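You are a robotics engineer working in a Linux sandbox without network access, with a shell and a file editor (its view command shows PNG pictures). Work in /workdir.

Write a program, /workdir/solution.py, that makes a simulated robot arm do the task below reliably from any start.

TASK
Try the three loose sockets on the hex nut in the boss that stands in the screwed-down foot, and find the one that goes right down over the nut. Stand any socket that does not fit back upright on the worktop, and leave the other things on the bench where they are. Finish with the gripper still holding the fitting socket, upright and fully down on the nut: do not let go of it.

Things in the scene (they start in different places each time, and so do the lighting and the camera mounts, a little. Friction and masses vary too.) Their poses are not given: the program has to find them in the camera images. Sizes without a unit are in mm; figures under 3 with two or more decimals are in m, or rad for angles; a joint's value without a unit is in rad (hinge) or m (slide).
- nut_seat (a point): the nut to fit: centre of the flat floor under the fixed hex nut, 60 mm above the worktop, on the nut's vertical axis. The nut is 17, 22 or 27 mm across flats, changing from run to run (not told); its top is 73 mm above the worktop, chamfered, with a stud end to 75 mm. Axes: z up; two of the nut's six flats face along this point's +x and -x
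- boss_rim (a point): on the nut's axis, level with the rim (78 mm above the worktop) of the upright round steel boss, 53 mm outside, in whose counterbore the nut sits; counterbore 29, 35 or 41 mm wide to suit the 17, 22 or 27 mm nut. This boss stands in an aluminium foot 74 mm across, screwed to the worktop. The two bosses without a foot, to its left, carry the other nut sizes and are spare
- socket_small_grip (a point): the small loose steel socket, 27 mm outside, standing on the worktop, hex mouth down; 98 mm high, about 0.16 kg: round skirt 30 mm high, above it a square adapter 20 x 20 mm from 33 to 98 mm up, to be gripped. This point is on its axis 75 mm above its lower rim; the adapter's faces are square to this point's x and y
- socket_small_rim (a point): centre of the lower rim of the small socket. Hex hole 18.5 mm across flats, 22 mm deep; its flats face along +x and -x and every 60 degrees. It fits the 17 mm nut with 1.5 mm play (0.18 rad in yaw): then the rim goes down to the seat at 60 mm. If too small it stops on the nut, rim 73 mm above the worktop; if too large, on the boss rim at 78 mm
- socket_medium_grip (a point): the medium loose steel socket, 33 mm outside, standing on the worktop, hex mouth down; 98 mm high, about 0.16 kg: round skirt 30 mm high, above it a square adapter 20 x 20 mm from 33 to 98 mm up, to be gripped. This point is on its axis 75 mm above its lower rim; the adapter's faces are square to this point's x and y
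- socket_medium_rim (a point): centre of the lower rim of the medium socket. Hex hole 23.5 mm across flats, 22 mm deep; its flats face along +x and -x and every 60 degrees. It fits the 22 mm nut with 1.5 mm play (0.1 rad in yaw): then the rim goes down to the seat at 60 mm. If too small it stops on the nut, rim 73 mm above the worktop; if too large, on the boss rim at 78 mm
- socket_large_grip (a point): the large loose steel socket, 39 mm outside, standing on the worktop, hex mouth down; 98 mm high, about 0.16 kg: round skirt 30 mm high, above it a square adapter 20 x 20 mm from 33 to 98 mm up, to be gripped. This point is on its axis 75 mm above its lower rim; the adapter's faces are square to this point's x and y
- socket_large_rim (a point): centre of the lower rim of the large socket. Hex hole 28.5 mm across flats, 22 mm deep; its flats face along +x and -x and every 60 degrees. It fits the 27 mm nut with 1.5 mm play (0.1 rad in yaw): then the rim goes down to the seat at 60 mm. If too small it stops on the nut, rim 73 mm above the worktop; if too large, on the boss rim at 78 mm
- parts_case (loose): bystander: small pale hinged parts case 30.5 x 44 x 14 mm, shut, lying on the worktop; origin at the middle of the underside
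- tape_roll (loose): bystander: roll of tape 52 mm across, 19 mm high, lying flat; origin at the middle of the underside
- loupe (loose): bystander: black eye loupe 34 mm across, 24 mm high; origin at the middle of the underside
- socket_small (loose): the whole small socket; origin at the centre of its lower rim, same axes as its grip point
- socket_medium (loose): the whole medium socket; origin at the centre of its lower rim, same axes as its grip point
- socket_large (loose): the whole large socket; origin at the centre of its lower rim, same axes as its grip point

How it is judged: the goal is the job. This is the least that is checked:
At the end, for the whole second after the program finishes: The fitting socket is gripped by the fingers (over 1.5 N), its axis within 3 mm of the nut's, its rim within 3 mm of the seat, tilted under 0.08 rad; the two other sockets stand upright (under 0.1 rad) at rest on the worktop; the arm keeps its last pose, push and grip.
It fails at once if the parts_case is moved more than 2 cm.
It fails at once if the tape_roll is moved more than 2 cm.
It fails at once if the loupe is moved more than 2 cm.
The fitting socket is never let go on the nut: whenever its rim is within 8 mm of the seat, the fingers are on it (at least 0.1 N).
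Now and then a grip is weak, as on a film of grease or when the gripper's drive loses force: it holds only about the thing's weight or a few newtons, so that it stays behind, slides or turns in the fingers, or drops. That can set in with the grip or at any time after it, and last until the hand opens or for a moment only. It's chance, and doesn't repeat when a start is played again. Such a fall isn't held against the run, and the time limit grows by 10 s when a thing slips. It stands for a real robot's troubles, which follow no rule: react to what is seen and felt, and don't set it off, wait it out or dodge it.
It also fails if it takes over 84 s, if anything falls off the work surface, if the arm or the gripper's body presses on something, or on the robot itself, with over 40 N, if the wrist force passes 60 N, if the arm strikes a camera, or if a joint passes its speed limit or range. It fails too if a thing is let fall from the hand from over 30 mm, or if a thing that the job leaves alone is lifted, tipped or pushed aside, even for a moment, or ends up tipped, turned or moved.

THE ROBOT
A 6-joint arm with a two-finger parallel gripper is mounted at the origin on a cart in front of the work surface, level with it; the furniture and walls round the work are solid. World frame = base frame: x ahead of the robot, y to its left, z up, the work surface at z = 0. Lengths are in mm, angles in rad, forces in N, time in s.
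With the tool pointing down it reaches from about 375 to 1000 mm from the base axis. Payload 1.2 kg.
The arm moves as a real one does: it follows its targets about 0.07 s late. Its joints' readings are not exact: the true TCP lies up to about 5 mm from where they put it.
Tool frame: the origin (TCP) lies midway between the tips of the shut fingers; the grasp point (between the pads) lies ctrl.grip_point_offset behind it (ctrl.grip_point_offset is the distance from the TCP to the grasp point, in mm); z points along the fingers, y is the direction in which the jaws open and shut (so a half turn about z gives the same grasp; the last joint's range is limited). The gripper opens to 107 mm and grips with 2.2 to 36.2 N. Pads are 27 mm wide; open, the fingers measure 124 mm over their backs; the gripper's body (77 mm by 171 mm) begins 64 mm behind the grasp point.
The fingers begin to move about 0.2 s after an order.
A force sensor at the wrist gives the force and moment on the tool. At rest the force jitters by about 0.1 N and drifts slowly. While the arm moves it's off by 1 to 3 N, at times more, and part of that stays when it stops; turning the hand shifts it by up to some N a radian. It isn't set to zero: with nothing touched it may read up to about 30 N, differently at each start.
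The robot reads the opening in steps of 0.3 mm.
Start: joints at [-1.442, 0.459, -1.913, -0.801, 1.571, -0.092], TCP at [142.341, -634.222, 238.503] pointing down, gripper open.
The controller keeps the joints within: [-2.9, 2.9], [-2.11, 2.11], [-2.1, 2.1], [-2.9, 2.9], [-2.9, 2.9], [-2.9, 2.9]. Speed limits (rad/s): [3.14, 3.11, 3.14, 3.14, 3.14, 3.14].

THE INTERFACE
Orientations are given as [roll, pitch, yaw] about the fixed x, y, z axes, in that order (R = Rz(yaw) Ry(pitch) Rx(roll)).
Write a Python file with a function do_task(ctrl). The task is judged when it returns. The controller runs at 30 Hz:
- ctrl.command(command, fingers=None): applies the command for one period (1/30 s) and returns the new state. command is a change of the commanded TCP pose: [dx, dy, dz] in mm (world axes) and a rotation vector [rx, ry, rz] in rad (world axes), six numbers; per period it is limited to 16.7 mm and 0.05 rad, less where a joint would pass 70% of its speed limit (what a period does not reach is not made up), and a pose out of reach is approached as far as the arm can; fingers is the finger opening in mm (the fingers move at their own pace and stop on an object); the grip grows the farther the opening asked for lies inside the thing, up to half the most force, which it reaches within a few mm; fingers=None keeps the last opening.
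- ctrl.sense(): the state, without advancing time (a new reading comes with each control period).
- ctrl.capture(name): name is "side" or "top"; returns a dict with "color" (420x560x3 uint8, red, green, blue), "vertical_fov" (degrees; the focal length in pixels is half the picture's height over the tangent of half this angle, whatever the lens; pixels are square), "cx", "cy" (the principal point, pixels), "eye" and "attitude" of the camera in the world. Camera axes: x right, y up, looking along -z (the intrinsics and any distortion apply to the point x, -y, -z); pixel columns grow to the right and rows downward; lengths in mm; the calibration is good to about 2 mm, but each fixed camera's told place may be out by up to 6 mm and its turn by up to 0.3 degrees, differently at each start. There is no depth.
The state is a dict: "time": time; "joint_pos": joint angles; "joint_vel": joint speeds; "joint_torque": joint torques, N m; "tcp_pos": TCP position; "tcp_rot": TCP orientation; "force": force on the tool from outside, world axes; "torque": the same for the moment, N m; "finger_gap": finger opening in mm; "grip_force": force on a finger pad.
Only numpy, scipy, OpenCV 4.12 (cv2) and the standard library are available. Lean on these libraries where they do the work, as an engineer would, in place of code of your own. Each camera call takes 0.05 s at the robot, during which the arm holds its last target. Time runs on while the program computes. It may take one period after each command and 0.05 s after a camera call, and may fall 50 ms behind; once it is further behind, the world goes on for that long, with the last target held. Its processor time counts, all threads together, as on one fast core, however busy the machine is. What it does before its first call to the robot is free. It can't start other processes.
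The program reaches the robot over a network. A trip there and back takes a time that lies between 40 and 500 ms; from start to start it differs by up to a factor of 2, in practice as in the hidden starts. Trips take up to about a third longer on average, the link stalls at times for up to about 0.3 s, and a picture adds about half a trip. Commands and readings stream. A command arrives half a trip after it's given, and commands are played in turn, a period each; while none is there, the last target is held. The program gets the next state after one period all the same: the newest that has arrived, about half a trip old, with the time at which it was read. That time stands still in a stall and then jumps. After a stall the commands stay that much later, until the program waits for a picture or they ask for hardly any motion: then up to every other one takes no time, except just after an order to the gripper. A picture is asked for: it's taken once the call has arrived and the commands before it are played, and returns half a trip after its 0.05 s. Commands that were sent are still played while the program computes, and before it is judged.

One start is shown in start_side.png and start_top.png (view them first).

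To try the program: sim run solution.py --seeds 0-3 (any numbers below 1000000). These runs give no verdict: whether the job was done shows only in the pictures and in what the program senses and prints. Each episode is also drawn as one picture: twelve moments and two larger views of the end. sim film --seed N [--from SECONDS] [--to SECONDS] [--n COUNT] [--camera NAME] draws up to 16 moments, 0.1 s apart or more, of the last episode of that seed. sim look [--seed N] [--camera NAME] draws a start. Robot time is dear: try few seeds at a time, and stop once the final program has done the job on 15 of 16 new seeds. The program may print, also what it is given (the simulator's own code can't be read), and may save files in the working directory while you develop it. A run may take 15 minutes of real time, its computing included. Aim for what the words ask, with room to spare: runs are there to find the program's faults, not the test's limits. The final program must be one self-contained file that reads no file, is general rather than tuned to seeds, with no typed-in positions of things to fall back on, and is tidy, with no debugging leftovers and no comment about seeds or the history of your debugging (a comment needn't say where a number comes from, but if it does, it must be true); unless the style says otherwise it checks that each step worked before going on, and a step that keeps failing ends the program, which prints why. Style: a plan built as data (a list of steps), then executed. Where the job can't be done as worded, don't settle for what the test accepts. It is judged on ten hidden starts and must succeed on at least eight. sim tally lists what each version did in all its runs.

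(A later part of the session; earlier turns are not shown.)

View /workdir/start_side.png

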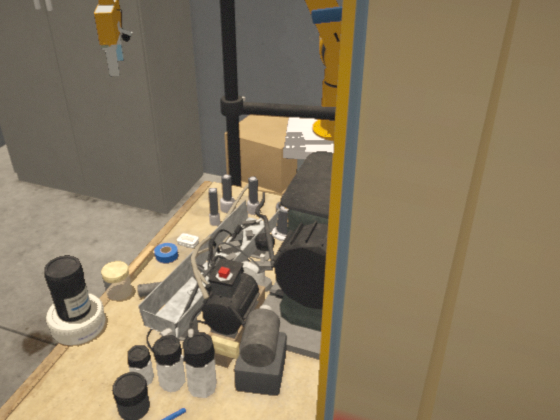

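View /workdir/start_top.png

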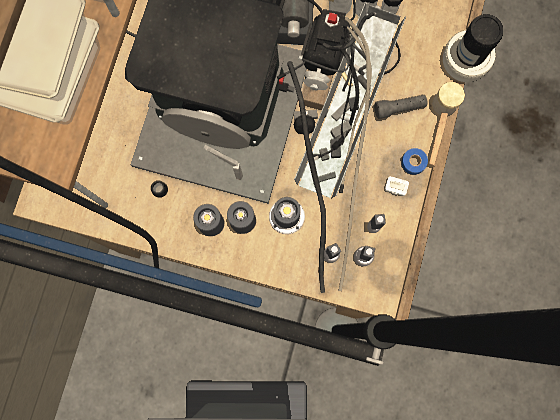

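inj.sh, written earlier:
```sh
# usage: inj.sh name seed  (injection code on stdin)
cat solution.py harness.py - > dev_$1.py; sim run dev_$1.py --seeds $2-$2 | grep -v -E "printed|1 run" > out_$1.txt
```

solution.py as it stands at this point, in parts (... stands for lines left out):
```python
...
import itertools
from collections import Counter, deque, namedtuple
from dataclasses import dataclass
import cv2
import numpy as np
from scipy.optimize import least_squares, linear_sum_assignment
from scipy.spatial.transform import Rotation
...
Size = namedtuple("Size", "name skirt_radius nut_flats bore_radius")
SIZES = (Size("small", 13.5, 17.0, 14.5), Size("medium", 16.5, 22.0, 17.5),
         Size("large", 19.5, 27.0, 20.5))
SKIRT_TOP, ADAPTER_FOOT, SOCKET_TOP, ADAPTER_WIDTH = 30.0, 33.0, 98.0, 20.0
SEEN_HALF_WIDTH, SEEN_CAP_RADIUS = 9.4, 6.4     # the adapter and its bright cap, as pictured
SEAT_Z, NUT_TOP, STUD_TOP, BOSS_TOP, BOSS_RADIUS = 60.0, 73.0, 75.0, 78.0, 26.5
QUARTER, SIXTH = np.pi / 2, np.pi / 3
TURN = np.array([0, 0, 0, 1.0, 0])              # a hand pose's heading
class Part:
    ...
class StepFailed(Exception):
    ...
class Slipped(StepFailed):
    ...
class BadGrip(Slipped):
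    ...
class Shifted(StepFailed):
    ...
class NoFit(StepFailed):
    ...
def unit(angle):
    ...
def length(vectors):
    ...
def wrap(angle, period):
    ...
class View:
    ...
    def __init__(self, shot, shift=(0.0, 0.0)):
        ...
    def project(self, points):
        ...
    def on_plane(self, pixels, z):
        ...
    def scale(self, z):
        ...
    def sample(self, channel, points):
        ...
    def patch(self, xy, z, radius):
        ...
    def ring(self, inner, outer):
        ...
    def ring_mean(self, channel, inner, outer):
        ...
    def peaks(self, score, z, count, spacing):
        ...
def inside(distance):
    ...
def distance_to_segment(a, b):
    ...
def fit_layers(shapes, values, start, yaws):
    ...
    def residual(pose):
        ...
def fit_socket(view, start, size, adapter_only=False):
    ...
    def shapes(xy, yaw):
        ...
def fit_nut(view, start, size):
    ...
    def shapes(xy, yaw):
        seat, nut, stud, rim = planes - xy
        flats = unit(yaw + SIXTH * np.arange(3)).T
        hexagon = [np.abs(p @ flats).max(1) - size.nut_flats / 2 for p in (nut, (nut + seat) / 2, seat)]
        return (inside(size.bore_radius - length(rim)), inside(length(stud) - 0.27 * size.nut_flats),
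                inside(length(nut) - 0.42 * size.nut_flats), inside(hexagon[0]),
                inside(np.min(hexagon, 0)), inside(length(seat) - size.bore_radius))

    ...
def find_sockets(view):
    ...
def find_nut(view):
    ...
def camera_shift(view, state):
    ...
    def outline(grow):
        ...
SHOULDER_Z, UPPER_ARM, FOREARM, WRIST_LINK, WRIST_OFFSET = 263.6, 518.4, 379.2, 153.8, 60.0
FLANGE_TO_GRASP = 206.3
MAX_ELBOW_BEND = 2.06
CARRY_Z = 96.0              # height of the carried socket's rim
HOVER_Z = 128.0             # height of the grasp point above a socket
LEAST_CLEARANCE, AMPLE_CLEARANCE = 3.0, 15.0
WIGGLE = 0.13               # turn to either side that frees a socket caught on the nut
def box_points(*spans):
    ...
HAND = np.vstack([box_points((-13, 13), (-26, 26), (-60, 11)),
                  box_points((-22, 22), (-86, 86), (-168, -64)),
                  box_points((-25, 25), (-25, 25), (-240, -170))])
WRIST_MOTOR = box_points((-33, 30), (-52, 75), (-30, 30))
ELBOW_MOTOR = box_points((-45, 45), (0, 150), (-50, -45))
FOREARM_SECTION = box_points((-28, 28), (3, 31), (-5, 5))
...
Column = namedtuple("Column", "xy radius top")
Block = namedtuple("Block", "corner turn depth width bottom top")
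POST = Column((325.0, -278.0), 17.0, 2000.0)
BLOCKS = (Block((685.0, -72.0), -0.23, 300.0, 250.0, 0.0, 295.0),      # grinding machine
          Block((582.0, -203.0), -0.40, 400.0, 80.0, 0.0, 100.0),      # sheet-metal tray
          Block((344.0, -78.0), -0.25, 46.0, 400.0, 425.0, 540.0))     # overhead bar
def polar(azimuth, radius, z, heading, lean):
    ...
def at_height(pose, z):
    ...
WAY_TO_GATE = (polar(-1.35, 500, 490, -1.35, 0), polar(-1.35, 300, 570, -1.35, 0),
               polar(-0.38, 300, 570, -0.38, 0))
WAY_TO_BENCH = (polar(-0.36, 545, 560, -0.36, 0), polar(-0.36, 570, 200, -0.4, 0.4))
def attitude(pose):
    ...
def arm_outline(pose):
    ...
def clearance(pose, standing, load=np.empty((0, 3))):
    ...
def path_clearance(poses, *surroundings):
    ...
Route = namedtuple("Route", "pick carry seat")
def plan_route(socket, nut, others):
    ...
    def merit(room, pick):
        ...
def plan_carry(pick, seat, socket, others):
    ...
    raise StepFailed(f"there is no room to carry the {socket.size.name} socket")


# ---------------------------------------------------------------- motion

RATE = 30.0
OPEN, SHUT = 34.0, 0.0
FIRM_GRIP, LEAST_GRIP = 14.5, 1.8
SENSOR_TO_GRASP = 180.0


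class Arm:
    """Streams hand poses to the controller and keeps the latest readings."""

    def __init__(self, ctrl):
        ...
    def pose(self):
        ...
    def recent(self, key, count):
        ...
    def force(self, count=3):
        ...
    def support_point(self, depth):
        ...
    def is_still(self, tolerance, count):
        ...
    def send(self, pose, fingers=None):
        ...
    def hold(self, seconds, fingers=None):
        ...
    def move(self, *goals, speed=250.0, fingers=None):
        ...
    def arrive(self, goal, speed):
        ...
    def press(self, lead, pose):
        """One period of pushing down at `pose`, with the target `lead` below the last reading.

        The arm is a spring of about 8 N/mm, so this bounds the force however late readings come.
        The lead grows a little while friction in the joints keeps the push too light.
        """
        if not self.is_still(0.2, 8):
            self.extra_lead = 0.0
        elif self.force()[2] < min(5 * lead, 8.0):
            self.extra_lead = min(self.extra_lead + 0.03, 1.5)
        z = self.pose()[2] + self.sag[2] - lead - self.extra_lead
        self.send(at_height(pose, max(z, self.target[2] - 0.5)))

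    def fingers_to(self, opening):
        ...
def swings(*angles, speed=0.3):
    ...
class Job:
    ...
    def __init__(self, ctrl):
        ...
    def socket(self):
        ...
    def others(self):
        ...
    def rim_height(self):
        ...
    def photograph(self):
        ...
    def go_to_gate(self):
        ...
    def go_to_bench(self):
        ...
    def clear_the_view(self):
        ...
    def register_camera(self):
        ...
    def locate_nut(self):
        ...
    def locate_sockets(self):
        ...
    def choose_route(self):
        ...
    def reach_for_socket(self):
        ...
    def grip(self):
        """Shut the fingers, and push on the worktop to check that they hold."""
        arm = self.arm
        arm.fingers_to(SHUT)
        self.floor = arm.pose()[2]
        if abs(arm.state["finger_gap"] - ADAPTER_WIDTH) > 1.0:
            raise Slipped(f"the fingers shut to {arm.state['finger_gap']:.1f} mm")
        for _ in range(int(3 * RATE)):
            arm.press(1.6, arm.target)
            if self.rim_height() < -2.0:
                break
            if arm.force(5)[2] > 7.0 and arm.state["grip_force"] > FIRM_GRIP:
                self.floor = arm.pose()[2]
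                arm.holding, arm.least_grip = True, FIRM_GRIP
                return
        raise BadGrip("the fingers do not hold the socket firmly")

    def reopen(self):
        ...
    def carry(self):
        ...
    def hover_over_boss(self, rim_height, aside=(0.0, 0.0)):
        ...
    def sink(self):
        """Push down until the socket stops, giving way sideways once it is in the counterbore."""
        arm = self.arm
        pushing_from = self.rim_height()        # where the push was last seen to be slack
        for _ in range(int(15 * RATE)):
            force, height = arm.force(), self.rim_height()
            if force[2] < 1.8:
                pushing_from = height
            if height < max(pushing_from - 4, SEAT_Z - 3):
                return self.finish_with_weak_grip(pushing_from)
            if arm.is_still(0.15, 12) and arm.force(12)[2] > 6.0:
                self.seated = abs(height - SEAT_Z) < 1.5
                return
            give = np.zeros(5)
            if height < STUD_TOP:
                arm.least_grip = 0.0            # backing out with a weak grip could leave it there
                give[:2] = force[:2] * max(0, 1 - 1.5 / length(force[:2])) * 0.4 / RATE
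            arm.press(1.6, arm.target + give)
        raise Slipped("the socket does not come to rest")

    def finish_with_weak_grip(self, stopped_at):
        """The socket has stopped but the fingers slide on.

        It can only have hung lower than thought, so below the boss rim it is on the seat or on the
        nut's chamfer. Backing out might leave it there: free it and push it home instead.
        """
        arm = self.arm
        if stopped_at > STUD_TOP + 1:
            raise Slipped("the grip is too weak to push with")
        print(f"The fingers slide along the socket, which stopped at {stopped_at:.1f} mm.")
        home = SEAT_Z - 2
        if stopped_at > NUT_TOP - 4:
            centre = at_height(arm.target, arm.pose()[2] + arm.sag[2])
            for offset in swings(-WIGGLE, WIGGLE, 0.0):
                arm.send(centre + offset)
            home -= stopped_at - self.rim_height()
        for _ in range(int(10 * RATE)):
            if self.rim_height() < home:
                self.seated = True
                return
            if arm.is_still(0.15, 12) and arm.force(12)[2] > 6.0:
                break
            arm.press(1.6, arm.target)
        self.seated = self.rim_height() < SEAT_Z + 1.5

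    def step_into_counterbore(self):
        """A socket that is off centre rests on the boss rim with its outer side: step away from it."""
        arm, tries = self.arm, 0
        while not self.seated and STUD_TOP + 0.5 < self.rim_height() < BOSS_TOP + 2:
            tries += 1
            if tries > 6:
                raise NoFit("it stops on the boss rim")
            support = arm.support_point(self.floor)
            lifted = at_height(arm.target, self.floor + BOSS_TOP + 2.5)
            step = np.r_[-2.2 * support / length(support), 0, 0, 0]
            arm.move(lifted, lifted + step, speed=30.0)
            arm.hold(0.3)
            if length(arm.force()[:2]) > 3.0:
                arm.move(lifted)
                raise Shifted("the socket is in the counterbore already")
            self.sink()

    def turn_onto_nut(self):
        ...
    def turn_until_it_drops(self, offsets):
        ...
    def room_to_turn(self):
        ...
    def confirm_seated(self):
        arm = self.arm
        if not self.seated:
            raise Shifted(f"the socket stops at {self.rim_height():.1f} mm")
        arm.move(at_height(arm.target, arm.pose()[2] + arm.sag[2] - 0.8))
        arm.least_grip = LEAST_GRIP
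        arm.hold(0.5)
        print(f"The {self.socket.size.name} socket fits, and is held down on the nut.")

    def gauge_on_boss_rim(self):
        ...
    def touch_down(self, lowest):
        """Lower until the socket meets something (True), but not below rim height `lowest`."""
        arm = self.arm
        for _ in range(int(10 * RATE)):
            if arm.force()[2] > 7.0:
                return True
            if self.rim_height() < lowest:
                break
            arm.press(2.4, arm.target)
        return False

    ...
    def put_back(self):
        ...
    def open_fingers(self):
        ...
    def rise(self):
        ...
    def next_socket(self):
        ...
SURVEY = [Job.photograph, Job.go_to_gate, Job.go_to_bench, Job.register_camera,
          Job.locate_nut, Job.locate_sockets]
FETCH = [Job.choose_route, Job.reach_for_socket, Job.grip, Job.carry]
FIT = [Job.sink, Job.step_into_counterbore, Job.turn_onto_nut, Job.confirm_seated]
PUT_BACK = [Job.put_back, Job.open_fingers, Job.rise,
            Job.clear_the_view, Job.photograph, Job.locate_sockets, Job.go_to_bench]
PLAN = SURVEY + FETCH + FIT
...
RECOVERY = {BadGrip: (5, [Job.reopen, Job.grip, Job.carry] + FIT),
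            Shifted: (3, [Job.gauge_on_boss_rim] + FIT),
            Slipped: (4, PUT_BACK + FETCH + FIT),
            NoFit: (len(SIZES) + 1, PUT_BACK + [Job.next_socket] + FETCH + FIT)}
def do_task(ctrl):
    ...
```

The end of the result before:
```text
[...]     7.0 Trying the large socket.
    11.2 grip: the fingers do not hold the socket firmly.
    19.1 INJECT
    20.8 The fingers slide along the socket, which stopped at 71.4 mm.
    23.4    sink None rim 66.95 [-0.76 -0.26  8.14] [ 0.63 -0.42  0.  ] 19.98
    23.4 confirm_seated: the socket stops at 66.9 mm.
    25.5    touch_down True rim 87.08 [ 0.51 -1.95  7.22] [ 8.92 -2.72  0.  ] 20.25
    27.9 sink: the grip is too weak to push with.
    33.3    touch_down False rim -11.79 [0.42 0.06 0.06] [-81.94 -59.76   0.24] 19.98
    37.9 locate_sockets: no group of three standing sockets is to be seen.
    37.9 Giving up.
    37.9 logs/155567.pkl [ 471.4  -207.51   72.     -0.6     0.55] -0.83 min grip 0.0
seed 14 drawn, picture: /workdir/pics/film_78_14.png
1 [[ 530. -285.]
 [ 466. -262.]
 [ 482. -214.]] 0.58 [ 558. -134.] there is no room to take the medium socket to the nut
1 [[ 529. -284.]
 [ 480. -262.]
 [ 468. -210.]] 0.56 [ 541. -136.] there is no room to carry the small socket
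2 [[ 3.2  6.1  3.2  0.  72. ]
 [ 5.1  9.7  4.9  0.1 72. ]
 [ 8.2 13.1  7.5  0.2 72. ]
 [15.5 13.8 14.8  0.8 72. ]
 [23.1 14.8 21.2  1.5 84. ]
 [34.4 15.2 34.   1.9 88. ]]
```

```bash
cd /workdir; python3 - <<'E'
s=open('solution.py').read()
def rep(a,b):
    global s
    assert s.count(a)==1,(s.count(a),a); s=s.replace(a,b)
a=s.index("        home = SEAT_Z - 2\n");b=s.index("    def step_into_counterbore")
s=s[:a]+'''        if stopped_at > NUT_TOP - 4:
            centre = arm.target
            for offset in swings(-WIGGLE, WIGGLE, 0.0):
                arm.press(1.4, centre + offset)
                if arm.force()[2] < SLACK:      # free: allow for the slide, and carry on down
                    self.floor -= stopped_at - self.rim_height()
                    arm.move(at_height(arm.pose() + arm.sag, arm.target[2]))
                    return self.sink()
        self.touch_down(SEAT_Z - 2)
        self.seated = self.rim_height() < SEAT_Z + 1.5

'''+s[b:]
rep("if force[2] < 1.8:","if force[2] < SLACK:")
rep("FIRM_GRIP, LEAST_GRIP = 14.5, 1.8\n","FIRM_GRIP, LEAST_GRIP = 14.5, 1.8       # force on a pad\nSLACK, LIGHT_PUSH, FIRM_PUSH = 1.8, 6.5, 11.0       # upward force on the hand\n")
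rep("arm.force(5)[2] > 7.0","arm.force(5)[2] > LIGHT_PUSH")
rep("arm.force(12)[2] > 6.0","arm.force(12)[2] > LIGHT_PUSH")
rep("if arm.force()[2] > 7.0:","if arm.force()[2] > FIRM_PUSH:")
rep("< min(5 * lead, 8.0):","< 5 * lead:")
rep("Lower until the socket meets something (True)","Lower until the socket rests firmly (True)")
open('solution.py','w').write(s)
E
for n in slidseat:16 weakchamfer:14; do ( tail -n +$(grep -n '^_s=\[\]' dev_${n%:*}.py | cut -d: -f1) dev_${n%:*}.py > inj_${n%:*}.txt; bash inj.sh ${n%:*} ${n#*:} < inj_${n%:*}.txt ) & done; wait; tail -n 40 out_*.txt
```

```text
==> out_slidseat.txt <==
seed 16: ran (28.94 s, 0.43 s of it while the program computed)
  peaks (forces smoothed over 0.04 s; joint_speed as a share of its limit): {'wrist_N': 18.56, 'joint_speed': 0.42}
    7.3 Trying the small socket.
    20.5 INJECT
    23.5 The fingers slide along the socket, which stopped at 71.3 mm.
    26.9    touch_down False rim 57.98 [0.96 0.08 7.3 ] [1.21 0.17 0.  ] 19.98
    26.9    sink None rim 57.98 [0.96 0.08 7.3 ] [1.21 0.17 0.  ] 19.98
    27.4 The small socket fits, and is held down on the nut.
    27.4 logs/158357.pkl [ 475.3  -209.53   84.     -0.99    0.65] -0.79 min grip 0.58
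seed 16 drawn, picture: /workdir/pics/film_80_16.png

==> out_weakchamfer.txt <==
seed 14: ran (27.62 s, 0.42 s of it while the program computed)
  peaks (forces smoothed over 0.04 s; joint_speed as a share of its limit): {'wrist_N': 22.58, 'joint_speed': 0.42}
    7.0 Trying the large socket.
    10.6 grip: the fingers do not hold the socket firmly.
    19.2 INJECT
    21.4 The fingers slide along the socket, which stopped at 71.4 mm.
    25.5 The fingers slide along the socket, which stopped at 62.3 mm.
    25.6    touch_down False rim 57.94 [-0.16 -0.67  6.99] [ 0.91  0.6  -0.1 ] 19.98
    25.6    sink None rim 57.94 [-0.16 -0.67  6.99] [ 0.91  0.6  -0.1 ] 19.98
    25.6    sink None rim 57.94 [-0.16 -0.67  6.99] [ 0.91  0.6  -0.1 ] 19.98
    26.2 The large socket fits, and is held down on the nut.
    26.2 logs/155567.pkl [ 471.4  -207.51   72.     -0.6     0.55] -0.83 min grip 0.0
seed 14 drawn, picture: /workdir/pics/film_79_14.png
```

```bash
cd /workdir; python3 - <<'E'
s=open('solution.py').read()
a='''        print(f"The {self.socket.size.name} socket fits, and is held down on the nut.")
'''
assert a in s
s=s.replace(a,'''        print(f"The {self.socket.size.name} socket is down on the nut: "
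              f"rim at {self.rim_height():.1f} mm, gripped with {arm.state['grip_force']:.1f} N.")
''')
open('solution.py','w').write(s)
E
awk 'length>100{print FILENAME":"FNR": "length}' solution.py; python3 -m pyflakes solution.py 2>&1 | head; sed -n '1,60p;235,800p' solution.py
```

```text
solution.py:191: 104
solution.py:192: 101
solution.py:438: 103
solution.py:666: 103
solution.py:683: 101
"""Find the socket that fits the hex nut in the footed boss, and hold it fully down on the nut.

The top camera gives the places, sizes and turns of the sockets and the nut; the sockets are tried
in the order of how well they seem to match. The last millimetres are found by touch.

The sockets stand too near the base for the elbow to reach them with the tool straight down, so the
hand leans outward, about the jaw axis. A hand pose is [x, y, z, heading, lean]: the grasp point,
the direction in which the hand leans, and how far. Lengths are in mm, angles in rad, forces in N.
"""
import itertools
from collections import Counter, deque, namedtuple
from dataclasses import dataclass

import cv2
import numpy as np
from scipy.optimize import least_squares, linear_sum_assignment
from scipy.spatial.transform import Rotation

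# ---------------------------------------------------------------- the parts

Size = namedtuple("Size", "name skirt_radius nut_flats bore_radius")
SIZES = (Size("small", 13.5, 17.0, 14.5), Size("medium", 16.5, 22.0, 17.5),
         Size("large", 19.5, 27.0, 20.5))
SKIRT_TOP, ADAPTER_FOOT, SOCKET_TOP, ADAPTER_WIDTH = 30.0, 33.0, 98.0, 20.0
SEEN_HALF_WIDTH, SEEN_CAP_RADIUS = 9.4, 6.4     # the adapter and its bright cap, as pictured
SEAT_Z, NUT_TOP, STUD_TOP, BOSS_TOP, BOSS_RADIUS = 60.0, 73.0, 75.0, 78.0, 26.5
QUARTER, SIXTH = np.pi / 2, np.pi / 3
TURN = np.array([0, 0, 0, 1.0, 0])              # a hand pose's heading


@dataclass(eq=False)
class Part:
    """A socket or the nut. Its yaw is the direction that one of its flats faces."""
    size: Size
    xy: np.ndarray
    yaw: float


class StepFailed(Exception):
    """A step did not have its intended result."""


class Slipped(StepFailed):
    """The grip has gone weak, or the socket has left the fingers."""


class BadGrip(Slipped):
    """The grip has failed with the socket still standing on the worktop."""


class Shifted(StepFailed):
    """The grip is firm, but the socket does not stop at any height where it should."""


class NoFit(StepFailed):
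    """The socket does not go down over the nut."""


def unit(angle):
    return np.stack([np.cos(angle), np.sin(angle)], -1)
    ends, side = np.linspace(-14, 14, 10), np.linspace(45, 75, 10)

    def outline(grow):
        edge = [(x, sign * (half_length + grow)) for x in ends for sign in (-1, 1)]
        edge += [(-half_width - grow, sign * y) for y in side for sign in (-1, 1)]
        return np.c_[edge, np.full(len(edge), -behind_tcp)]

    local = np.vstack([outline(grow) for grow in (-2, -1, 1, 2)])
    points = state["tcp_pos"] + Rotation.from_euler("xyz", state["tcp_rot"]).apply(local)
    whiteness = np.clip(view.image[..., 2] / (view.image[..., 0] + 1), 0.35, 0.9)
    whiteness = cv2.GaussianBlur(whiteness, (0, 0), 0.6)
    shift = np.zeros(3)
    for reach, step in ((22.0, 1.0), (1.2, 0.1)):
        steps = np.arange(-reach, reach + step / 2, step)
        shifts = shift + list(itertools.product(steps, steps, [0.0]))
        within, beyond = np.split(view.sample(whiteness, points - shifts[:, None]), 2, axis=1)
        contrast = (within - beyond).mean(1)
        shift = shifts[contrast.argmax()]
    if contrast.max() < 0.22:
        raise StepFailed("the gripper's back plate is not to be seen")
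    return shift[:2]


# ---------------------------------------------------------------- reach and clearance

SHOULDER_Z, UPPER_ARM, FOREARM, WRIST_LINK, WRIST_OFFSET = 263.6, 518.4, 379.2, 153.8, 60.0
FLANGE_TO_GRASP = 206.3
MAX_ELBOW_BEND = 2.06
CARRY_Z = 96.0              # height of the carried socket's rim
HOVER_Z = 128.0             # height of the grasp point above a socket
LEAST_CLEARANCE, AMPLE_CLEARANCE = 3.0, 15.0
WIGGLE = 0.13               # turn to either side that frees a socket caught on the nut


def box_points(*spans):
    return np.array(list(itertools.product(
        *[np.linspace(low, high, int((high - low) / 20) + 2) for low, high in spans])))


# Outlines: the hand about the grasp point in the tool frame; the two motors about their joints and
# the forearm's section in the frame that turns with the base.
HAND = np.vstack([box_points((-13, 13), (-26, 26), (-60, 11)),
                  box_points((-22, 22), (-86, 86), (-168, -64)),
                  box_points((-25, 25), (-25, 25), (-240, -170))])
WRIST_MOTOR = box_points((-33, 30), (-52, 75), (-30, 30))
ELBOW_MOTOR = box_points((-45, 45), (0, 150), (-50, -45))
FOREARM_SECTION = box_points((-28, 28), (3, 31), (-5, 5))

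# The cell's fixed furniture, to keep clear of: an upright post, and blocks that run from their
# near right corner away from the robot and to the left.
Column = namedtuple("Column", "xy radius top")
Block = namedtuple("Block", "corner turn depth width bottom top")
POST = Column((325.0, -278.0), 17.0, 2000.0)
BLOCKS = (Block((685.0, -72.0), -0.23, 300.0, 250.0, 0.0, 295.0),      # grinding machine
          Block((582.0, -203.0), -0.40, 400.0, 80.0, 0.0, 100.0),      # sheet-metal tray
          Block((344.0, -78.0), -0.25, 46.0, 400.0, 425.0, 540.0))     # overhead bar


def polar(azimuth, radius, z, heading, lean):
    return np.r_[radius * unit(azimuth), z, heading, lean]


def at_height(pose, z):
    return np.r_[pose[:2], z, pose[3:]]


# Up and in until the hand passes inside the post, then out through the gap between post and bar.
WAY_TO_GATE = (polar(-1.35, 500, 490, -1.35, 0), polar(-1.35, 300, 570, -1.35, 0),
               polar(-0.38, 300, 570, -0.38, 0))
WAY_TO_BENCH = (polar(-0.36, 545, 560, -0.36, 0), polar(-0.36, 570, 200, -0.4, 0.4))


def attitude(pose):
    return Rotation.from_euler("xyz", [np.pi, pose[4], pose[3]])


def arm_outline(pose):
    """Points on the hand and the arm, or None if the elbow cannot bend far enough."""
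    tool = attitude(pose).as_matrix()
    flange = pose[:3] - FLANGE_TO_GRASP * tool[:, 2]
    base = np.arctan2(flange[1], flange[0]) - np.arcsin(WRIST_OFFSET / length(flange[:2]))
    frame = Rotation.from_euler("z", base).as_matrix()
    link = np.cross(tool[:, 2], frame[:, 1])
    wrist = (flange - WRIST_LINK * link / length(link)) @ frame - [0, WRIST_OFFSET, 0]
    span = length(wrist - [0, 0, SHOULDER_Z])
    if span < length([UPPER_ARM, 0] + FOREARM * unit(MAX_ELBOW_BEND)):
        return None
    rise = (np.arctan2(wrist[2] - SHOULDER_Z, wrist[0])
            + np.arccos((UPPER_ARM ** 2 + span ** 2 - FOREARM ** 2) / (2 * UPPER_ARM * span)))
    elbow = np.array([UPPER_ARM * np.cos(rise), 0, SHOULDER_Z + UPPER_ARM * np.sin(rise)])
    forearm = (np.linspace(wrist, elbow, 14)[:, None] + FOREARM_SECTION).reshape(-1, 3)
    links = np.vstack([wrist + WRIST_MOTOR, forearm, elbow + ELBOW_MOTOR])
    return np.vstack([pose[:3] + HAND @ tool.T, links @ frame.T])


def clearance(pose, standing, load=np.empty((0, 3))):
    """Least distance from the furniture and the standing sockets; `load` is carried points."""
    points = arm_outline(pose)
    if points is None:
        return -np.inf
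    points = np.vstack([points, pose[:3] + load])
    xy, z = points[:, :2], points[:, 2]
    gaps = [[length(xy - column.xy) - column.radius, z - column.top]
            for column in [POST] + [Column(s.xy, 14.0, SOCKET_TOP) for s in standing]]
    for block in BLOCKS:
        ahead, left = unit(block.turn + np.array([0, QUARTER])) @ (xy - block.corner).T
        gaps.append([np.maximum(-ahead, ahead - block.depth), np.maximum(-left, left - block.width),
                     np.maximum(block.bottom - z, z - block.top)])
    return min(np.sqrt((np.maximum(gap, 0) ** 2).sum(0).min()) for gap in gaps)


def path_clearance(poses, *surroundings):
    return min(clearance(pose, *surroundings)
               for a, b in zip(poses, poses[1:]) for pose in np.linspace(a, b, 6))


Route = namedtuple("Route", "pick carry seat")


def plan_route(socket, nut, others):
    """The grasp, the poses of the carry and the seated pose that leave the most room."""
    def merit(room, pick):
        return min(room, AMPLE_CLEARANCE) - 5 * pick[4] - 0.3 * pick[2]

    picks = [np.r_[socket.xy, z, heading, lean]
             for heading in socket.yaw + QUARTER * np.arange(-1, 2) if -1.2 < heading < 0.9
             for lean in np.arange(0.35, 0.96, 0.05) for z in (72.0, 78.0, 84.0, 88.0)]
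    picks = sorted(((clearance(pick, others), pick) for pick in picks), key=lambda p: -merit(*p))
    best, best_merit = None, -np.inf
    for pick_room, pick in picks:
        if pick_room < LEAST_CLEARANCE or merit(pick_room, pick) <= best_merit:
            continue
        pick_room = path_clearance([pick, at_height(pick, pick[2] + CARRY_Z)], others)
        aligned = wrap(pick[3] + nut.yaw - socket.yaw + 0.7, SIXTH) - 0.7
        for heading in aligned + SIXTH * np.arange(-1, 2):
            seat = np.r_[nut.xy, pick[2] + SEAT_Z, heading, pick[4]]
            checks = [*np.linspace(seat, at_height(seat, pick[2] + CARRY_Z), 4),
                      seat + TURN * WIGGLE, seat - TURN * WIGGLE]
            room = min([pick_room] + [clearance(pose, others) for pose in checks])
            score = merit(room, pick) - 4 * abs(heading - pick[3])
            if room >= LEAST_CLEARANCE and score > best_merit:
                best, best_merit = (pick, seat), score
    if best is None:
        raise StepFailed(f"there is no room to take the {socket.size.name} socket to the nut")

    return Route(best[0], plan_carry(*best, socket, others), best[1])


def plan_carry(pick, seat, socket, others):
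    """Three poses from above the socket to above the nut: round the others, else over them."""
    skirt = np.c_[socket.size.skirt_radius * unit(np.arange(12) * np.pi / 6),
                  np.full(12, -pick[2] - 12)]       # with some allowance for sliding down
    for rim_height in (CARRY_Z, CARRY_Z + 25):
        start, end = (at_height(pose, pick[2] + rim_height) for pose in (pick, seat))
        carries = [[start, 0.7 * start + 0.3 * end + [ahead, 0, 0, 0, 0], end]
                   for ahead in (0, 10, -10, 20, -20, 30)]
        rooms = [min(path_clearance(carry, others, skirt), AMPLE_CLEARANCE) for carry in carries]
        if max(rooms) >= 2 * LEAST_CLEARANCE:
            return carries[np.argmax(rooms)]
    raise StepFailed(f"there is no room to carry the {socket.size.name} socket")


# ---------------------------------------------------------------- motion

RATE = 30.0
OPEN, SHUT = 34.0, 0.0
FIRM_GRIP, LEAST_GRIP = 14.5, 1.8       # force on a pad
SLACK, LIGHT_PUSH, FIRM_PUSH = 1.8, 6.5, 11.0       # upward force on the hand
SENSOR_TO_GRASP = 180.0


class Arm:
    """Streams hand poses to the controller and keeps the latest readings."""

    def __init__(self, ctrl):
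        self.ctrl = ctrl
        self.state = ctrl.sense()
        self.readings = deque([self.state], maxlen=12)
        self.target = self.pose()
        self.rotation = Rotation.from_euler("xyz", self.state["tcp_rot"])
        self.tcp = np.array(self.state["tcp_pos"], float)
        self.sag = np.zeros(5)          # target less reading, when nothing is touched
        self.tare = {"force": np.zeros(3), "torque": np.zeros(3)}
        self.extra_lead = 0.0
        self.holding = False
        self.least_grip = 0.0           # below this grip force a held socket counts as slipping

    def pose(self):
        """The hand pose according to the newest reading."""
        pointing = Rotation.from_euler("xyz", self.state["tcp_rot"]).apply([0, 0, 1])
        _, lean, heading = self.state["tcp_rot"]
        return np.r_[self.state["tcp_pos"] - self.ctrl.grip_point_offset * pointing, heading, lean]

    def recent(self, key, count):
        return np.array([state[key] for state in self.readings][-count:])

    def force(self, count=3):
        return self.recent("force", count).mean(0) - self.tare["force"]

    def support_point(self, depth):
        """Where the held socket rests, relative to its axis, `depth` below the grasp point."""
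        force = self.force(10)
        moment = 1000 * (self.recent("torque", 10).mean(0) - self.tare["torque"])
        moment -= np.cross(attitude(self.pose()).apply([0, 0, SENSOR_TO_GRASP]) - [0, 0, depth], force)
        return np.array([-moment[1], moment[0]]) / force[2]

    def is_still(self, tolerance, count):
        return np.ptp(self.recent("tcp_pos", count), axis=0).max() < tolerance

    def send(self, pose, fingers=None):
        """Command a pose for one period, and keep watch on a held socket."""
        rotation = attitude(pose)
        tcp = pose[:3] + rotation.apply([0, 0, self.ctrl.grip_point_offset])
        change = np.r_[tcp - self.tcp, (rotation * self.rotation.inv()).as_rotvec()]
        self.state = self.ctrl.command(change, fingers)
        self.tcp, self.rotation, self.target = tcp, rotation, np.array(pose, float)
        if self.state["time"] > self.readings[-1]["time"]:
            self.readings.append(self.state)
        if self.holding and self.state["finger_gap"] < ADAPTER_WIDTH - 3:
            self.holding = False
            raise Slipped("the socket has left the fingers")
        if self.holding and self.recent("grip_force", 5).max() < self.least_grip:
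            raise Slipped("the grip has lost its force")

    def hold(self, seconds, fingers=None):
        for _ in range(round(seconds * RATE)):
            self.send(self.target, fingers)

    def move(self, *goals, speed=250.0, fingers=None):
        """Straight moves that start and end gently; `speed` is the mean."""
        self.extra_lead = 0.0
        for goal in goals:
            start, change = self.target, goal - self.target
            travel = length(change[:3]) / speed
            seconds = max(travel, np.sqrt(travel / 2), length(change[3:]) / 0.8)
            for phase in np.linspace(0, np.pi, int(seconds * RATE) + 3)[1:]:
                self.send(start + change * (1 - np.cos(phase)) / 2, fingers)

    def arrive(self, goal, speed):
        """Move through free air, wait for the arm, zero the force and make up for the sag."""
        self.move(goal, speed=speed)
        self.hold(0.3)
        for _ in range(int(2 * RATE)):
            if self.is_still(0.25, 8) and length((goal - self.pose())[:3]) < 6.0:
                self.sag = goal - self.pose()
                self.tare = {key: self.recent(key, 8).mean(0) for key in self.tare}
                self.move(goal + self.sag)
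                return
            self.send(goal)
        raise StepFailed("the arm does not reach its target")

    def press(self, lead, pose):
        """One period of pushing down at `pose`, with the target `lead` below the last reading.

        The arm is a spring of about 8 N/mm, so this bounds the force however late readings come.
        The lead grows a little while friction in the joints keeps the push too light.
        """
        if not self.is_still(0.2, 8):
            self.extra_lead = 0.0
        elif self.force()[2] < 5 * lead:
            self.extra_lead = min(self.extra_lead + 0.03, 1.5)
        z = self.pose()[2] + self.sag[2] - lead - self.extra_lead
        self.send(at_height(pose, max(z, self.target[2] - 0.5)))

    def fingers_to(self, opening):
        """Open or shut, and wait until the fingers have moved and stopped."""
        before = self.state["finger_gap"]
        self.hold(0.5, opening)
        for _ in range(int(2 * RATE)):
            gaps = self.recent("finger_gap", 4)
            if np.ptp(gaps) < 0.5 and abs(gaps[-1] - before) > 2:
                return
            self.send(self.target)


def swings(*angles, speed=0.3):
    """Offsets of the heading, one for each period, that swing to each angle in turn."""
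    legs = [np.linspace(a, b, int(abs(b - a) / speed * RATE) + 1)
            for a, b in zip((0.0,) + angles, angles)]
    return np.outer(np.concatenate(legs), TURN)


# ---------------------------------------------------------------- the steps

class Job:
    """What is known so far, and the steps that act on it."""

    def __init__(self, ctrl):
        self.ctrl, self.arm = ctrl, Arm(ctrl)
        self.shot = self.shift = self.sockets = self.nut = self.route = None
        self.untried = []       # socket sizes, the likeliest first
        self.trail = []         # the poses of the carry that have been passed
        self.floor = None       # height of the grasp point with the held socket on the worktop
        self.seated = False

    @property
    def socket(self):
        return self.sockets[self.untried[0]]

    @property
    def others(self):
        return [socket for socket in self.sockets.values() if socket is not self.socket]

    def rim_height(self):
        return self.arm.pose()[2] - self.floor

    # Looking

    def photograph(self):
        self.shot = self.ctrl.capture("top")

    def go_to_gate(self):
        self.arm.move(*WAY_TO_GATE, speed=280.0, fingers=OPEN)

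    def go_to_bench(self):
        self.arm.move(WAY_TO_BENCH[0])
        self.arm.arrive(WAY_TO_BENCH[1], speed=250.0)

    def clear_the_view(self):
        self.arm.move(*WAY_TO_BENCH[::-1], WAY_TO_GATE[-1], fingers=OPEN)
        self.arm.hold(0.2)

    def register_camera(self):
        shot = self.ctrl.capture("top")
        self.arm.hold(0.1)
        self.shift = camera_shift(View(shot), self.arm.state)

    def locate_nut(self):
        matches, clear_match = find_nut(View(self.shot, self.shift))
        self.nut, self.untried = matches[0], [nut.size for nut in matches]
        if clear_match:         # a miss is then likelier than a mistaken size: allow two goes
            self.untried.insert(0, self.nut.size)

    def locate_sockets(self):
        self.sockets = find_sockets(View(self.shot, self.shift))
        if min(length(socket.xy - self.nut.xy) for socket in self.sockets.values()) < 50:
            raise StepFailed("a socket stands on or against the boss")

    # Fetching

    def choose_route(self):
        if not self.untried:
            raise StepFailed("none of the sockets went down over the nut")
        print(f"Trying the {self.socket.size.name} socket.")
        self.route = plan_route(self.socket, self.nut, self.others)
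        self.trail, self.seated = [], False

    def reach_for_socket(self):
        arm, pick = self.arm, self.route.pick
        hover = at_height(pick, HOVER_Z)
        if path_clearance([arm.target, hover], self.sockets.values()) < LEAST_CLEARANCE:
            raise StepFailed("the way to the socket is not clear")
        arm.move(hover, fingers=OPEN)
        arm.arrive(pick, speed=70.0)

    def grip(self):
        """Shut the fingers, and push on the worktop to check that they hold."""
        arm = self.arm
        arm.fingers_to(SHUT)
        self.floor = arm.pose()[2]
        if abs(arm.state["finger_gap"] - ADAPTER_WIDTH) > 1.0:
            raise Slipped(f"the fingers shut to {arm.state['finger_gap']:.1f} mm")
        for _ in range(int(3 * RATE)):
            arm.press(1.6, arm.target)
            if self.rim_height() < -2.0:
                break
            if arm.force(5)[2] > LIGHT_PUSH and arm.state["grip_force"] > FIRM_GRIP:
                self.floor = arm.pose()[2]
                arm.holding, arm.least_grip = True, FIRM_GRIP
                return
        raise BadGrip("the fingers do not hold the socket firmly")

    def reopen(self):
        self.open_fingers()
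        self.arm.arrive(self.route.pick, speed=70.0)

    def carry(self):
        for pose, speed in zip(self.route.carry, (110.0, 170.0, 170.0)):
            self.arm.move(pose, speed=speed)
            self.trail.append(pose)
        self.arm.least_grip = LEAST_GRIP        # from here the nut is nearer than the way back
        self.hover_over_boss(BOSS_TOP + 10)

    def hover_over_boss(self, rim_height, aside=(0.0, 0.0)):
        pose = at_height(self.route.seat, self.floor + rim_height)
        self.arm.arrive(pose + np.r_[aside, 0, 0, 0], speed=80.0)

    # Fitting

    def sink(self):
        """Push down until the socket stops, giving way sideways once it is in the counterbore."""
        arm = self.arm
        pushing_from = self.rim_height()        # where the push was last seen to be slack
        for _ in range(int(15 * RATE)):
            force, height = arm.force(), self.rim_height()
            if force[2] < SLACK:
                pushing_from = height
            if height < max(pushing_from - 4, SEAT_Z - 3):
                return self.finish_with_weak_grip(pushing_from)
            if arm.is_still(0.15, 12) and arm.force(12)[2] > LIGHT_PUSH:
                self.seated = abs(height - SEAT_Z) < 1.5
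                return
            give = np.zeros(5)
            if height < STUD_TOP:
                arm.least_grip = 0.0            # backing out with a weak grip could leave it there
                give[:2] = force[:2] * max(0, 1 - 1.5 / length(force[:2])) * 0.4 / RATE
            arm.press(1.6, arm.target + give)
        raise Slipped("the socket does not come to rest")

    def finish_with_weak_grip(self, stopped_at):
        """The socket has stopped but the fingers slide on.

        It can only have hung lower than thought, so below the boss rim it is on the seat or on the
        nut's chamfer. Backing out might leave it there: free it and push it home instead.
        """
        arm = self.arm
        if stopped_at > STUD_TOP + 1:
            raise Slipped("the grip is too weak to push with")
        print(f"The fingers slide along the socket, which stopped at {stopped_at:.1f} mm.")
        if stopped_at > NUT_TOP - 4:
            centre = arm.target
            for offset in swings(-WIGGLE, WIGGLE, 0.0):
                arm.press(1.4, centre + offset)
                if arm.force()[2] < SLACK:      # free: allow for the slide, and carry on down
                    self.floor -= stopped_at - self.rim_height()
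                    arm.move(at_height(arm.pose() + arm.sag, arm.target[2]))
                    return self.sink()
        self.touch_down(SEAT_Z - 2)
        self.seated = self.rim_height() < SEAT_Z + 1.5

    def step_into_counterbore(self):
        """A socket that is off centre rests on the boss rim with its outer side: step away from it."""
        arm, tries = self.arm, 0
        while not self.seated and STUD_TOP + 0.5 < self.rim_height() < BOSS_TOP + 2:
            tries += 1
            if tries > 6:
                raise NoFit("it stops on the boss rim")
            support = arm.support_point(self.floor)
            lifted = at_height(arm.target, self.floor + BOSS_TOP + 2.5)
            step = np.r_[-2.2 * support / length(support), 0, 0, 0]
            arm.move(lifted, lifted + step, speed=30.0)
            arm.hold(0.3)
            if length(arm.force()[:2]) > 3.0:
                arm.move(lifted)
                raise Shifted("the socket is in the counterbore already")
            self.sink()

    def turn_onto_nut(self):
        """Wiggle, then try a whole sixth of a turn: the adapter does not show the hexagon's turn."""
        for _ in range(3):
            if self.seated or not NUT_TOP - 4 < self.rim_height() <= STUD_TOP + 0.5:
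                return
            self.turn_until_it_drops(swings(-WIGGLE, WIGGLE, *self.room_to_turn()))
            self.sink()

    def turn_until_it_drops(self, offsets):
        arm = self.arm
        centre, level = arm.target, self.rim_height()
        for offset in offsets:
            arm.press(1.0, centre + offset)
            if self.rim_height() < level - 1.0:
                arm.move(at_height(arm.pose() + arm.sag, arm.target[2]))
                return
            if arm.state["finger_gap"] > ADAPTER_WIDTH + 1.2:
                arm.move(at_height(centre, arm.target[2]))
                raise Shifted("the socket is deeper on the nut than it seemed")
        raise NoFit("it stops on the nut")

    def room_to_turn(self):
        """The ends of a swing that takes in every turn of the hexagon, if there is room for one."""
        for end in (0.45, 0.15, 0.75):
            ends = (end, end - SIXTH + 0.15)
            poses = [self.arm.target + TURN * angle for angle in ends]
            if path_clearance(poses, self.others) >= LEAST_CLEARANCE:
                return ends
        return ()

    def confirm_seated(self):
        arm = self.arm
        if not self.seated:
            raise Shifted(f"the socket stops at {self.rim_height():.1f} mm")
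        arm.move(at_height(arm.target, arm.pose()[2] + arm.sag[2] - 0.8))
        arm.least_grip = LEAST_GRIP
        arm.hold(0.5)
        print(f"The {self.socket.size.name} socket is down on the nut: "
              f"rim at {self.rim_height():.1f} mm, gripped with {arm.state['grip_force']:.1f} N.")

    def gauge_on_boss_rim(self):
        """Lift the socket out and land it off centre on the rim, to measure its height anew."""
        arm = self.arm
        clear = self.rim_height() + BOSS_TOP - SEAT_Z + 3
        arm.move(at_height(arm.target, self.floor + clear), speed=30.0)
        self.hover_over_boss(clear, aside=8.0 * unit(np.arctan2(*self.nut.xy[::-1])))
        if not self.touch_down(BOSS_TOP - 12):
            raise Slipped("the socket does not land firmly on the boss rim")
        self.floor = arm.pose()[2] - BOSS_TOP
        arm.move(at_height(arm.target, self.floor + BOSS_TOP + 3))
        self.hover_over_boss(BOSS_TOP + 3)

    def touch_down(self, lowest):
        """Lower until the socket rests firmly (True), but not below rim height `lowest`."""
        arm = self.arm
        for _ in range(int(10 * RATE)):
            if arm.force()[2] > FIRM_PUSH:
                return True
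            if self.rim_height() < lowest:
                break
            arm.press(2.4, arm.target)
        return False

    # Putting back

    def put_back(self):
        """Go back the way the socket came and, if it is still held, stand it in its old place."""
        arm, pick = self.arm, self.route.pick
        arm.least_grip = 0.0
        if len(self.trail) == len(self.route.carry):
            arm.move(at_height(arm.target, max(arm.target[2], self.trail[-1][2])), speed=60.0)
        while self.trail:
            arm.move(self.trail[-1], speed=170.0)
            self.trail.pop()
        if arm.holding and arm.target[2] > self.floor + 1:
            arm.arrive(at_height(pick, min(arm.target[2], pick[2] + 24)), speed=120.0)
            self.touch_down(pick[2] - self.floor - 3)
            arm.move(at_height(arm.target, arm.pose()[2] + arm.sag[2]))
        arm.holding = False

    def open_fingers(self):
        self.arm.fingers_to(OPEN)
        if self.arm.state["finger_gap"] < OPEN - 3:
            raise StepFailed("the fingers do not open")

    def rise(self):
        arm = self.arm
        arm.move(at_height(arm.target, max(arm.target[2], HOVER_Z)), speed=100.0)

    def next_socket(self):
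        self.untried.pop(0)


# ---------------------------------------------------------------- the plan

SURVEY = [Job.photograph, Job.go_to_gate, Job.go_to_bench, Job.register_camera,
          Job.locate_nut, Job.locate_sockets]
FETCH = [Job.choose_route, Job.reach_for_socket, Job.grip, Job.carry]
FIT = [Job.sink, Job.step_into_counterbore, Job.turn_onto_nut, Job.confirm_seated]
PUT_BACK = [Job.put_back, Job.open_fingers, Job.rise,
            Job.clear_the_view, Job.photograph, Job.locate_sockets, Job.go_to_bench]

PLAN = SURVEY + FETCH + FIT

# For each kind of trouble: how often it may happen, and the plan that then takes over.
RECOVERY = {BadGrip: (5, [Job.reopen, Job.grip, Job.carry] + FIT),
            Shifted: (3, [Job.gauge_on_boss_rim] + FIT),
            Slipped: (4, PUT_BACK + FETCH + FIT),
            NoFit: (len(SIZES) + 1, PUT_BACK + [Job.next_socket] + FETCH + FIT)}


def do_task(ctrl):
    job, steps, troubles = Job(ctrl), deque(PLAN), Counter()
    while steps:
        step = steps.popleft()
        try:
            step(job)
        except StepFailed as trouble:
            print(f"{step.__name__}: {trouble}.")
```

```bash
cd /workdir; python3 - <<'E'
s=open('solution.py').read()
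def rep(a,b):
    global s
    assert s.count(a)==1,(s.count(a),a); s=s.replace(a,b)
a=s.index("    for rim_height in (CARRY_Z, CARRY_Z + 25):");b=s.index("# ---------------------------------------------------------------- motion")
s=s[:a]+'''    for rim_height, needed in ((CARRY_Z, 2 * LEAST_CLEARANCE), (CARRY_Z + 25, LEAST_CLEARANCE)):
        start, end = (at_height(pose, pick[2] + rim_height) for pose in (pick, seat))
        carries = [[start, 0.7 * start + 0.3 * end + [ahead, 0, 0, 0, 0], end]
                   for ahead in (0, 10, -10, 20, -20, 30)]
        rooms = [min(path_clearance(carry, others, skirt), AMPLE_CLEARANCE) for carry in carries]
        if max(rooms) >= needed:
            return carries[np.argmax(rooms)]
    raise StepFailed(f"there is no room to carry the {socket.size.name} socket")


'''+s[b:]
rep('''to the nut")

    return Route''','''to the nut")
    return Route''')
rep('''        arm.least_grip = LEAST_GRIP
        arm.hold(0.5)
''','''        arm.hold(0.5)
        if arm.state["grip_force"] < LEAST_GRIP:
            raise StepFailed("the socket is down on the nut, but barely gripped")
''')
rep('''        moment = 1000 * (self.recent("torque", 10).mean(0) - self.tare["torque"])
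        moment -= np.cross(attitude(self.pose()).apply([0, 0, SENSOR_TO_GRASP]) - [0, 0, depth], force)
''','''        lever = attitude(self.pose()).apply([0, 0, SENSOR_TO_GRASP]) - [0, 0, depth]
        moment = 1000 * (self.recent("torque", 10).mean(0) - self.tare["torque"])
        moment -= np.cross(lever, force)
''')
rep('"""A socket that is off centre rests on the boss rim with its outer side: step away from it."""','"""An off-centre socket rests on the boss rim with its outer side: step the other way."""')
rep('''"""Wiggle, then try a whole sixth of a turn: the adapter does not show the hexagon's turn."""''','''"""Wiggle, then sweep a sixth of a turn: the square adapter leaves the flats in doubt."""''')
rep('''        hexagon = [np.abs(p @ flats).max(1) - size.nut_flats / 2 for p in (nut, (nut + seat) / 2, seat)]
        return (inside(size.bore_radius - length(rim)), inside(length(stud) - 0.27 * size.nut_flats),
''','''        hexagon = np.abs(np.linspace(nut, seat, 3) @ flats).max(2) - size.nut_flats / 2
        return (inside(size.bore_radius - length(rim)),
                inside(length(stud) - 0.27 * size.nut_flats),
''')
rep("inside(np.min(hexagon, 0))","inside(hexagon.min(0))")
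rep("MAX_ELBOW_BEND = 2.06\n","MAX_ELBOW_BEND = 2.06       # a little short of the joint's limit\n")
rep("        self.untried = []       # socket sizes, the likeliest first","        self.untried = []       # socket sizes still to try, the present one first")
open('solution.py','w').write(s)
E
awk 'length>100{print FNR": "length}' solution.py; sim run solution.py --seeds 100-107 | grep -v -E "printed"
```

```text
seed 100: ran (29.11 s, 1.07 s of it while the program computed)
  peaks (forces smoothed over 0.04 s; joint_speed as a share of its limit): {'wrist_N': 16.82, 'joint_speed': 0.42}
    Trying the medium socket.
    The medium socket is down on the nut: rim at 60.6 mm, gripped with 18.0 N.
seed 101: ran (31.77 s, 0.32 s of it while the program computed)
  peaks (forces smoothed over 0.04 s; joint_speed as a share of its limit): {'wrist_N': 20.14, 'joint_speed': 0.42}
    Trying the large socket.
    confirm_seated: the socket stops at 66.0 mm.
    The large socket is down on the nut: rim at 60.0 mm, gripped with 18.1 N.
seed 102: ran (25.87 s, 1.88 s of it while the program computed)
  peaks (forces smoothed over 0.04 s; joint_speed as a share of its limit): {'wrist_N': 16.05, 'joint_speed': 0.42}
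    Trying the large socket.
    The large socket is down on the nut: rim at 60.3 mm, gripped with 18.0 N.
seed 103: ran (25.8 s, 0.44 s of it while the program computed)
  peaks (forces smoothed over 0.04 s; joint_speed as a share of its limit): {'wrist_N': 17.3, 'joint_speed': 0.42}
    Trying the small socket.
    The small socket is down on the nut: rim at 60.2 mm, gripped with 18.1 N.
seed 104: ran (25.17 s, 1.43 s of it while the program computed)
  peaks (forces smoothed over 0.04 s; joint_speed as a share of its limit): {'wrist_N': 16.45, 'joint_speed': 0.42}
    Trying the large socket.
    The large socket is down on the nut: rim at 60.5 mm, gripped with 18.0 N.
seed 105: ran (23.7 s, 0.68 s of it while the program computed)
  peaks (forces smoothed over 0.04 s; joint_speed as a share of its limit): {'wrist_N': 20.4, 'joint_speed': 0.42}
    Trying the medium socket.
    The medium socket is down on the nut: rim at 60.3 mm, gripped with 18.1 N.
seed 106: ran (8.7 s, 0.13 s of it while the program computed)
  peaks (forces smoothed over 0.04 s; joint_speed as a share of its limit): {'wrist_N': 3.67, 'joint_speed': 0.42}
    locate_sockets: no group of three standing sockets is to be seen.
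    Giving up.
seed 107: ran (26.53 s, 0.38 s of it while the program computed)
  peaks (forces smoothed over 0.04 s; joint_speed as a share of its limit): {'wrist_N': 15.48, 'joint_speed': 0.42}
    Trying the small socket.
    The small socket is down on the nut: rim at 60.4 mm, gripped with 18.0 N.
seed 100 drawn, picture: /workdir/pics/film_88_100.png
seed 101 drawn, picture: /workdir/pics/film_88_101.png
seed 102 drawn, picture: /workdir/pics/film_88_102.png
seed 103 drawn, picture: /workdir/pics/film_88_103.png
seed 104 drawn, picture: /workdir/pics/film_88_104.png
seed 105 drawn, picture: /workdir/pics/film_88_105.png
seed 106 drawn, picture: /workdir/pics/film_88_106.png
seed 107 drawn, picture: /workdir/pics/film_88_107.png
8 run
```

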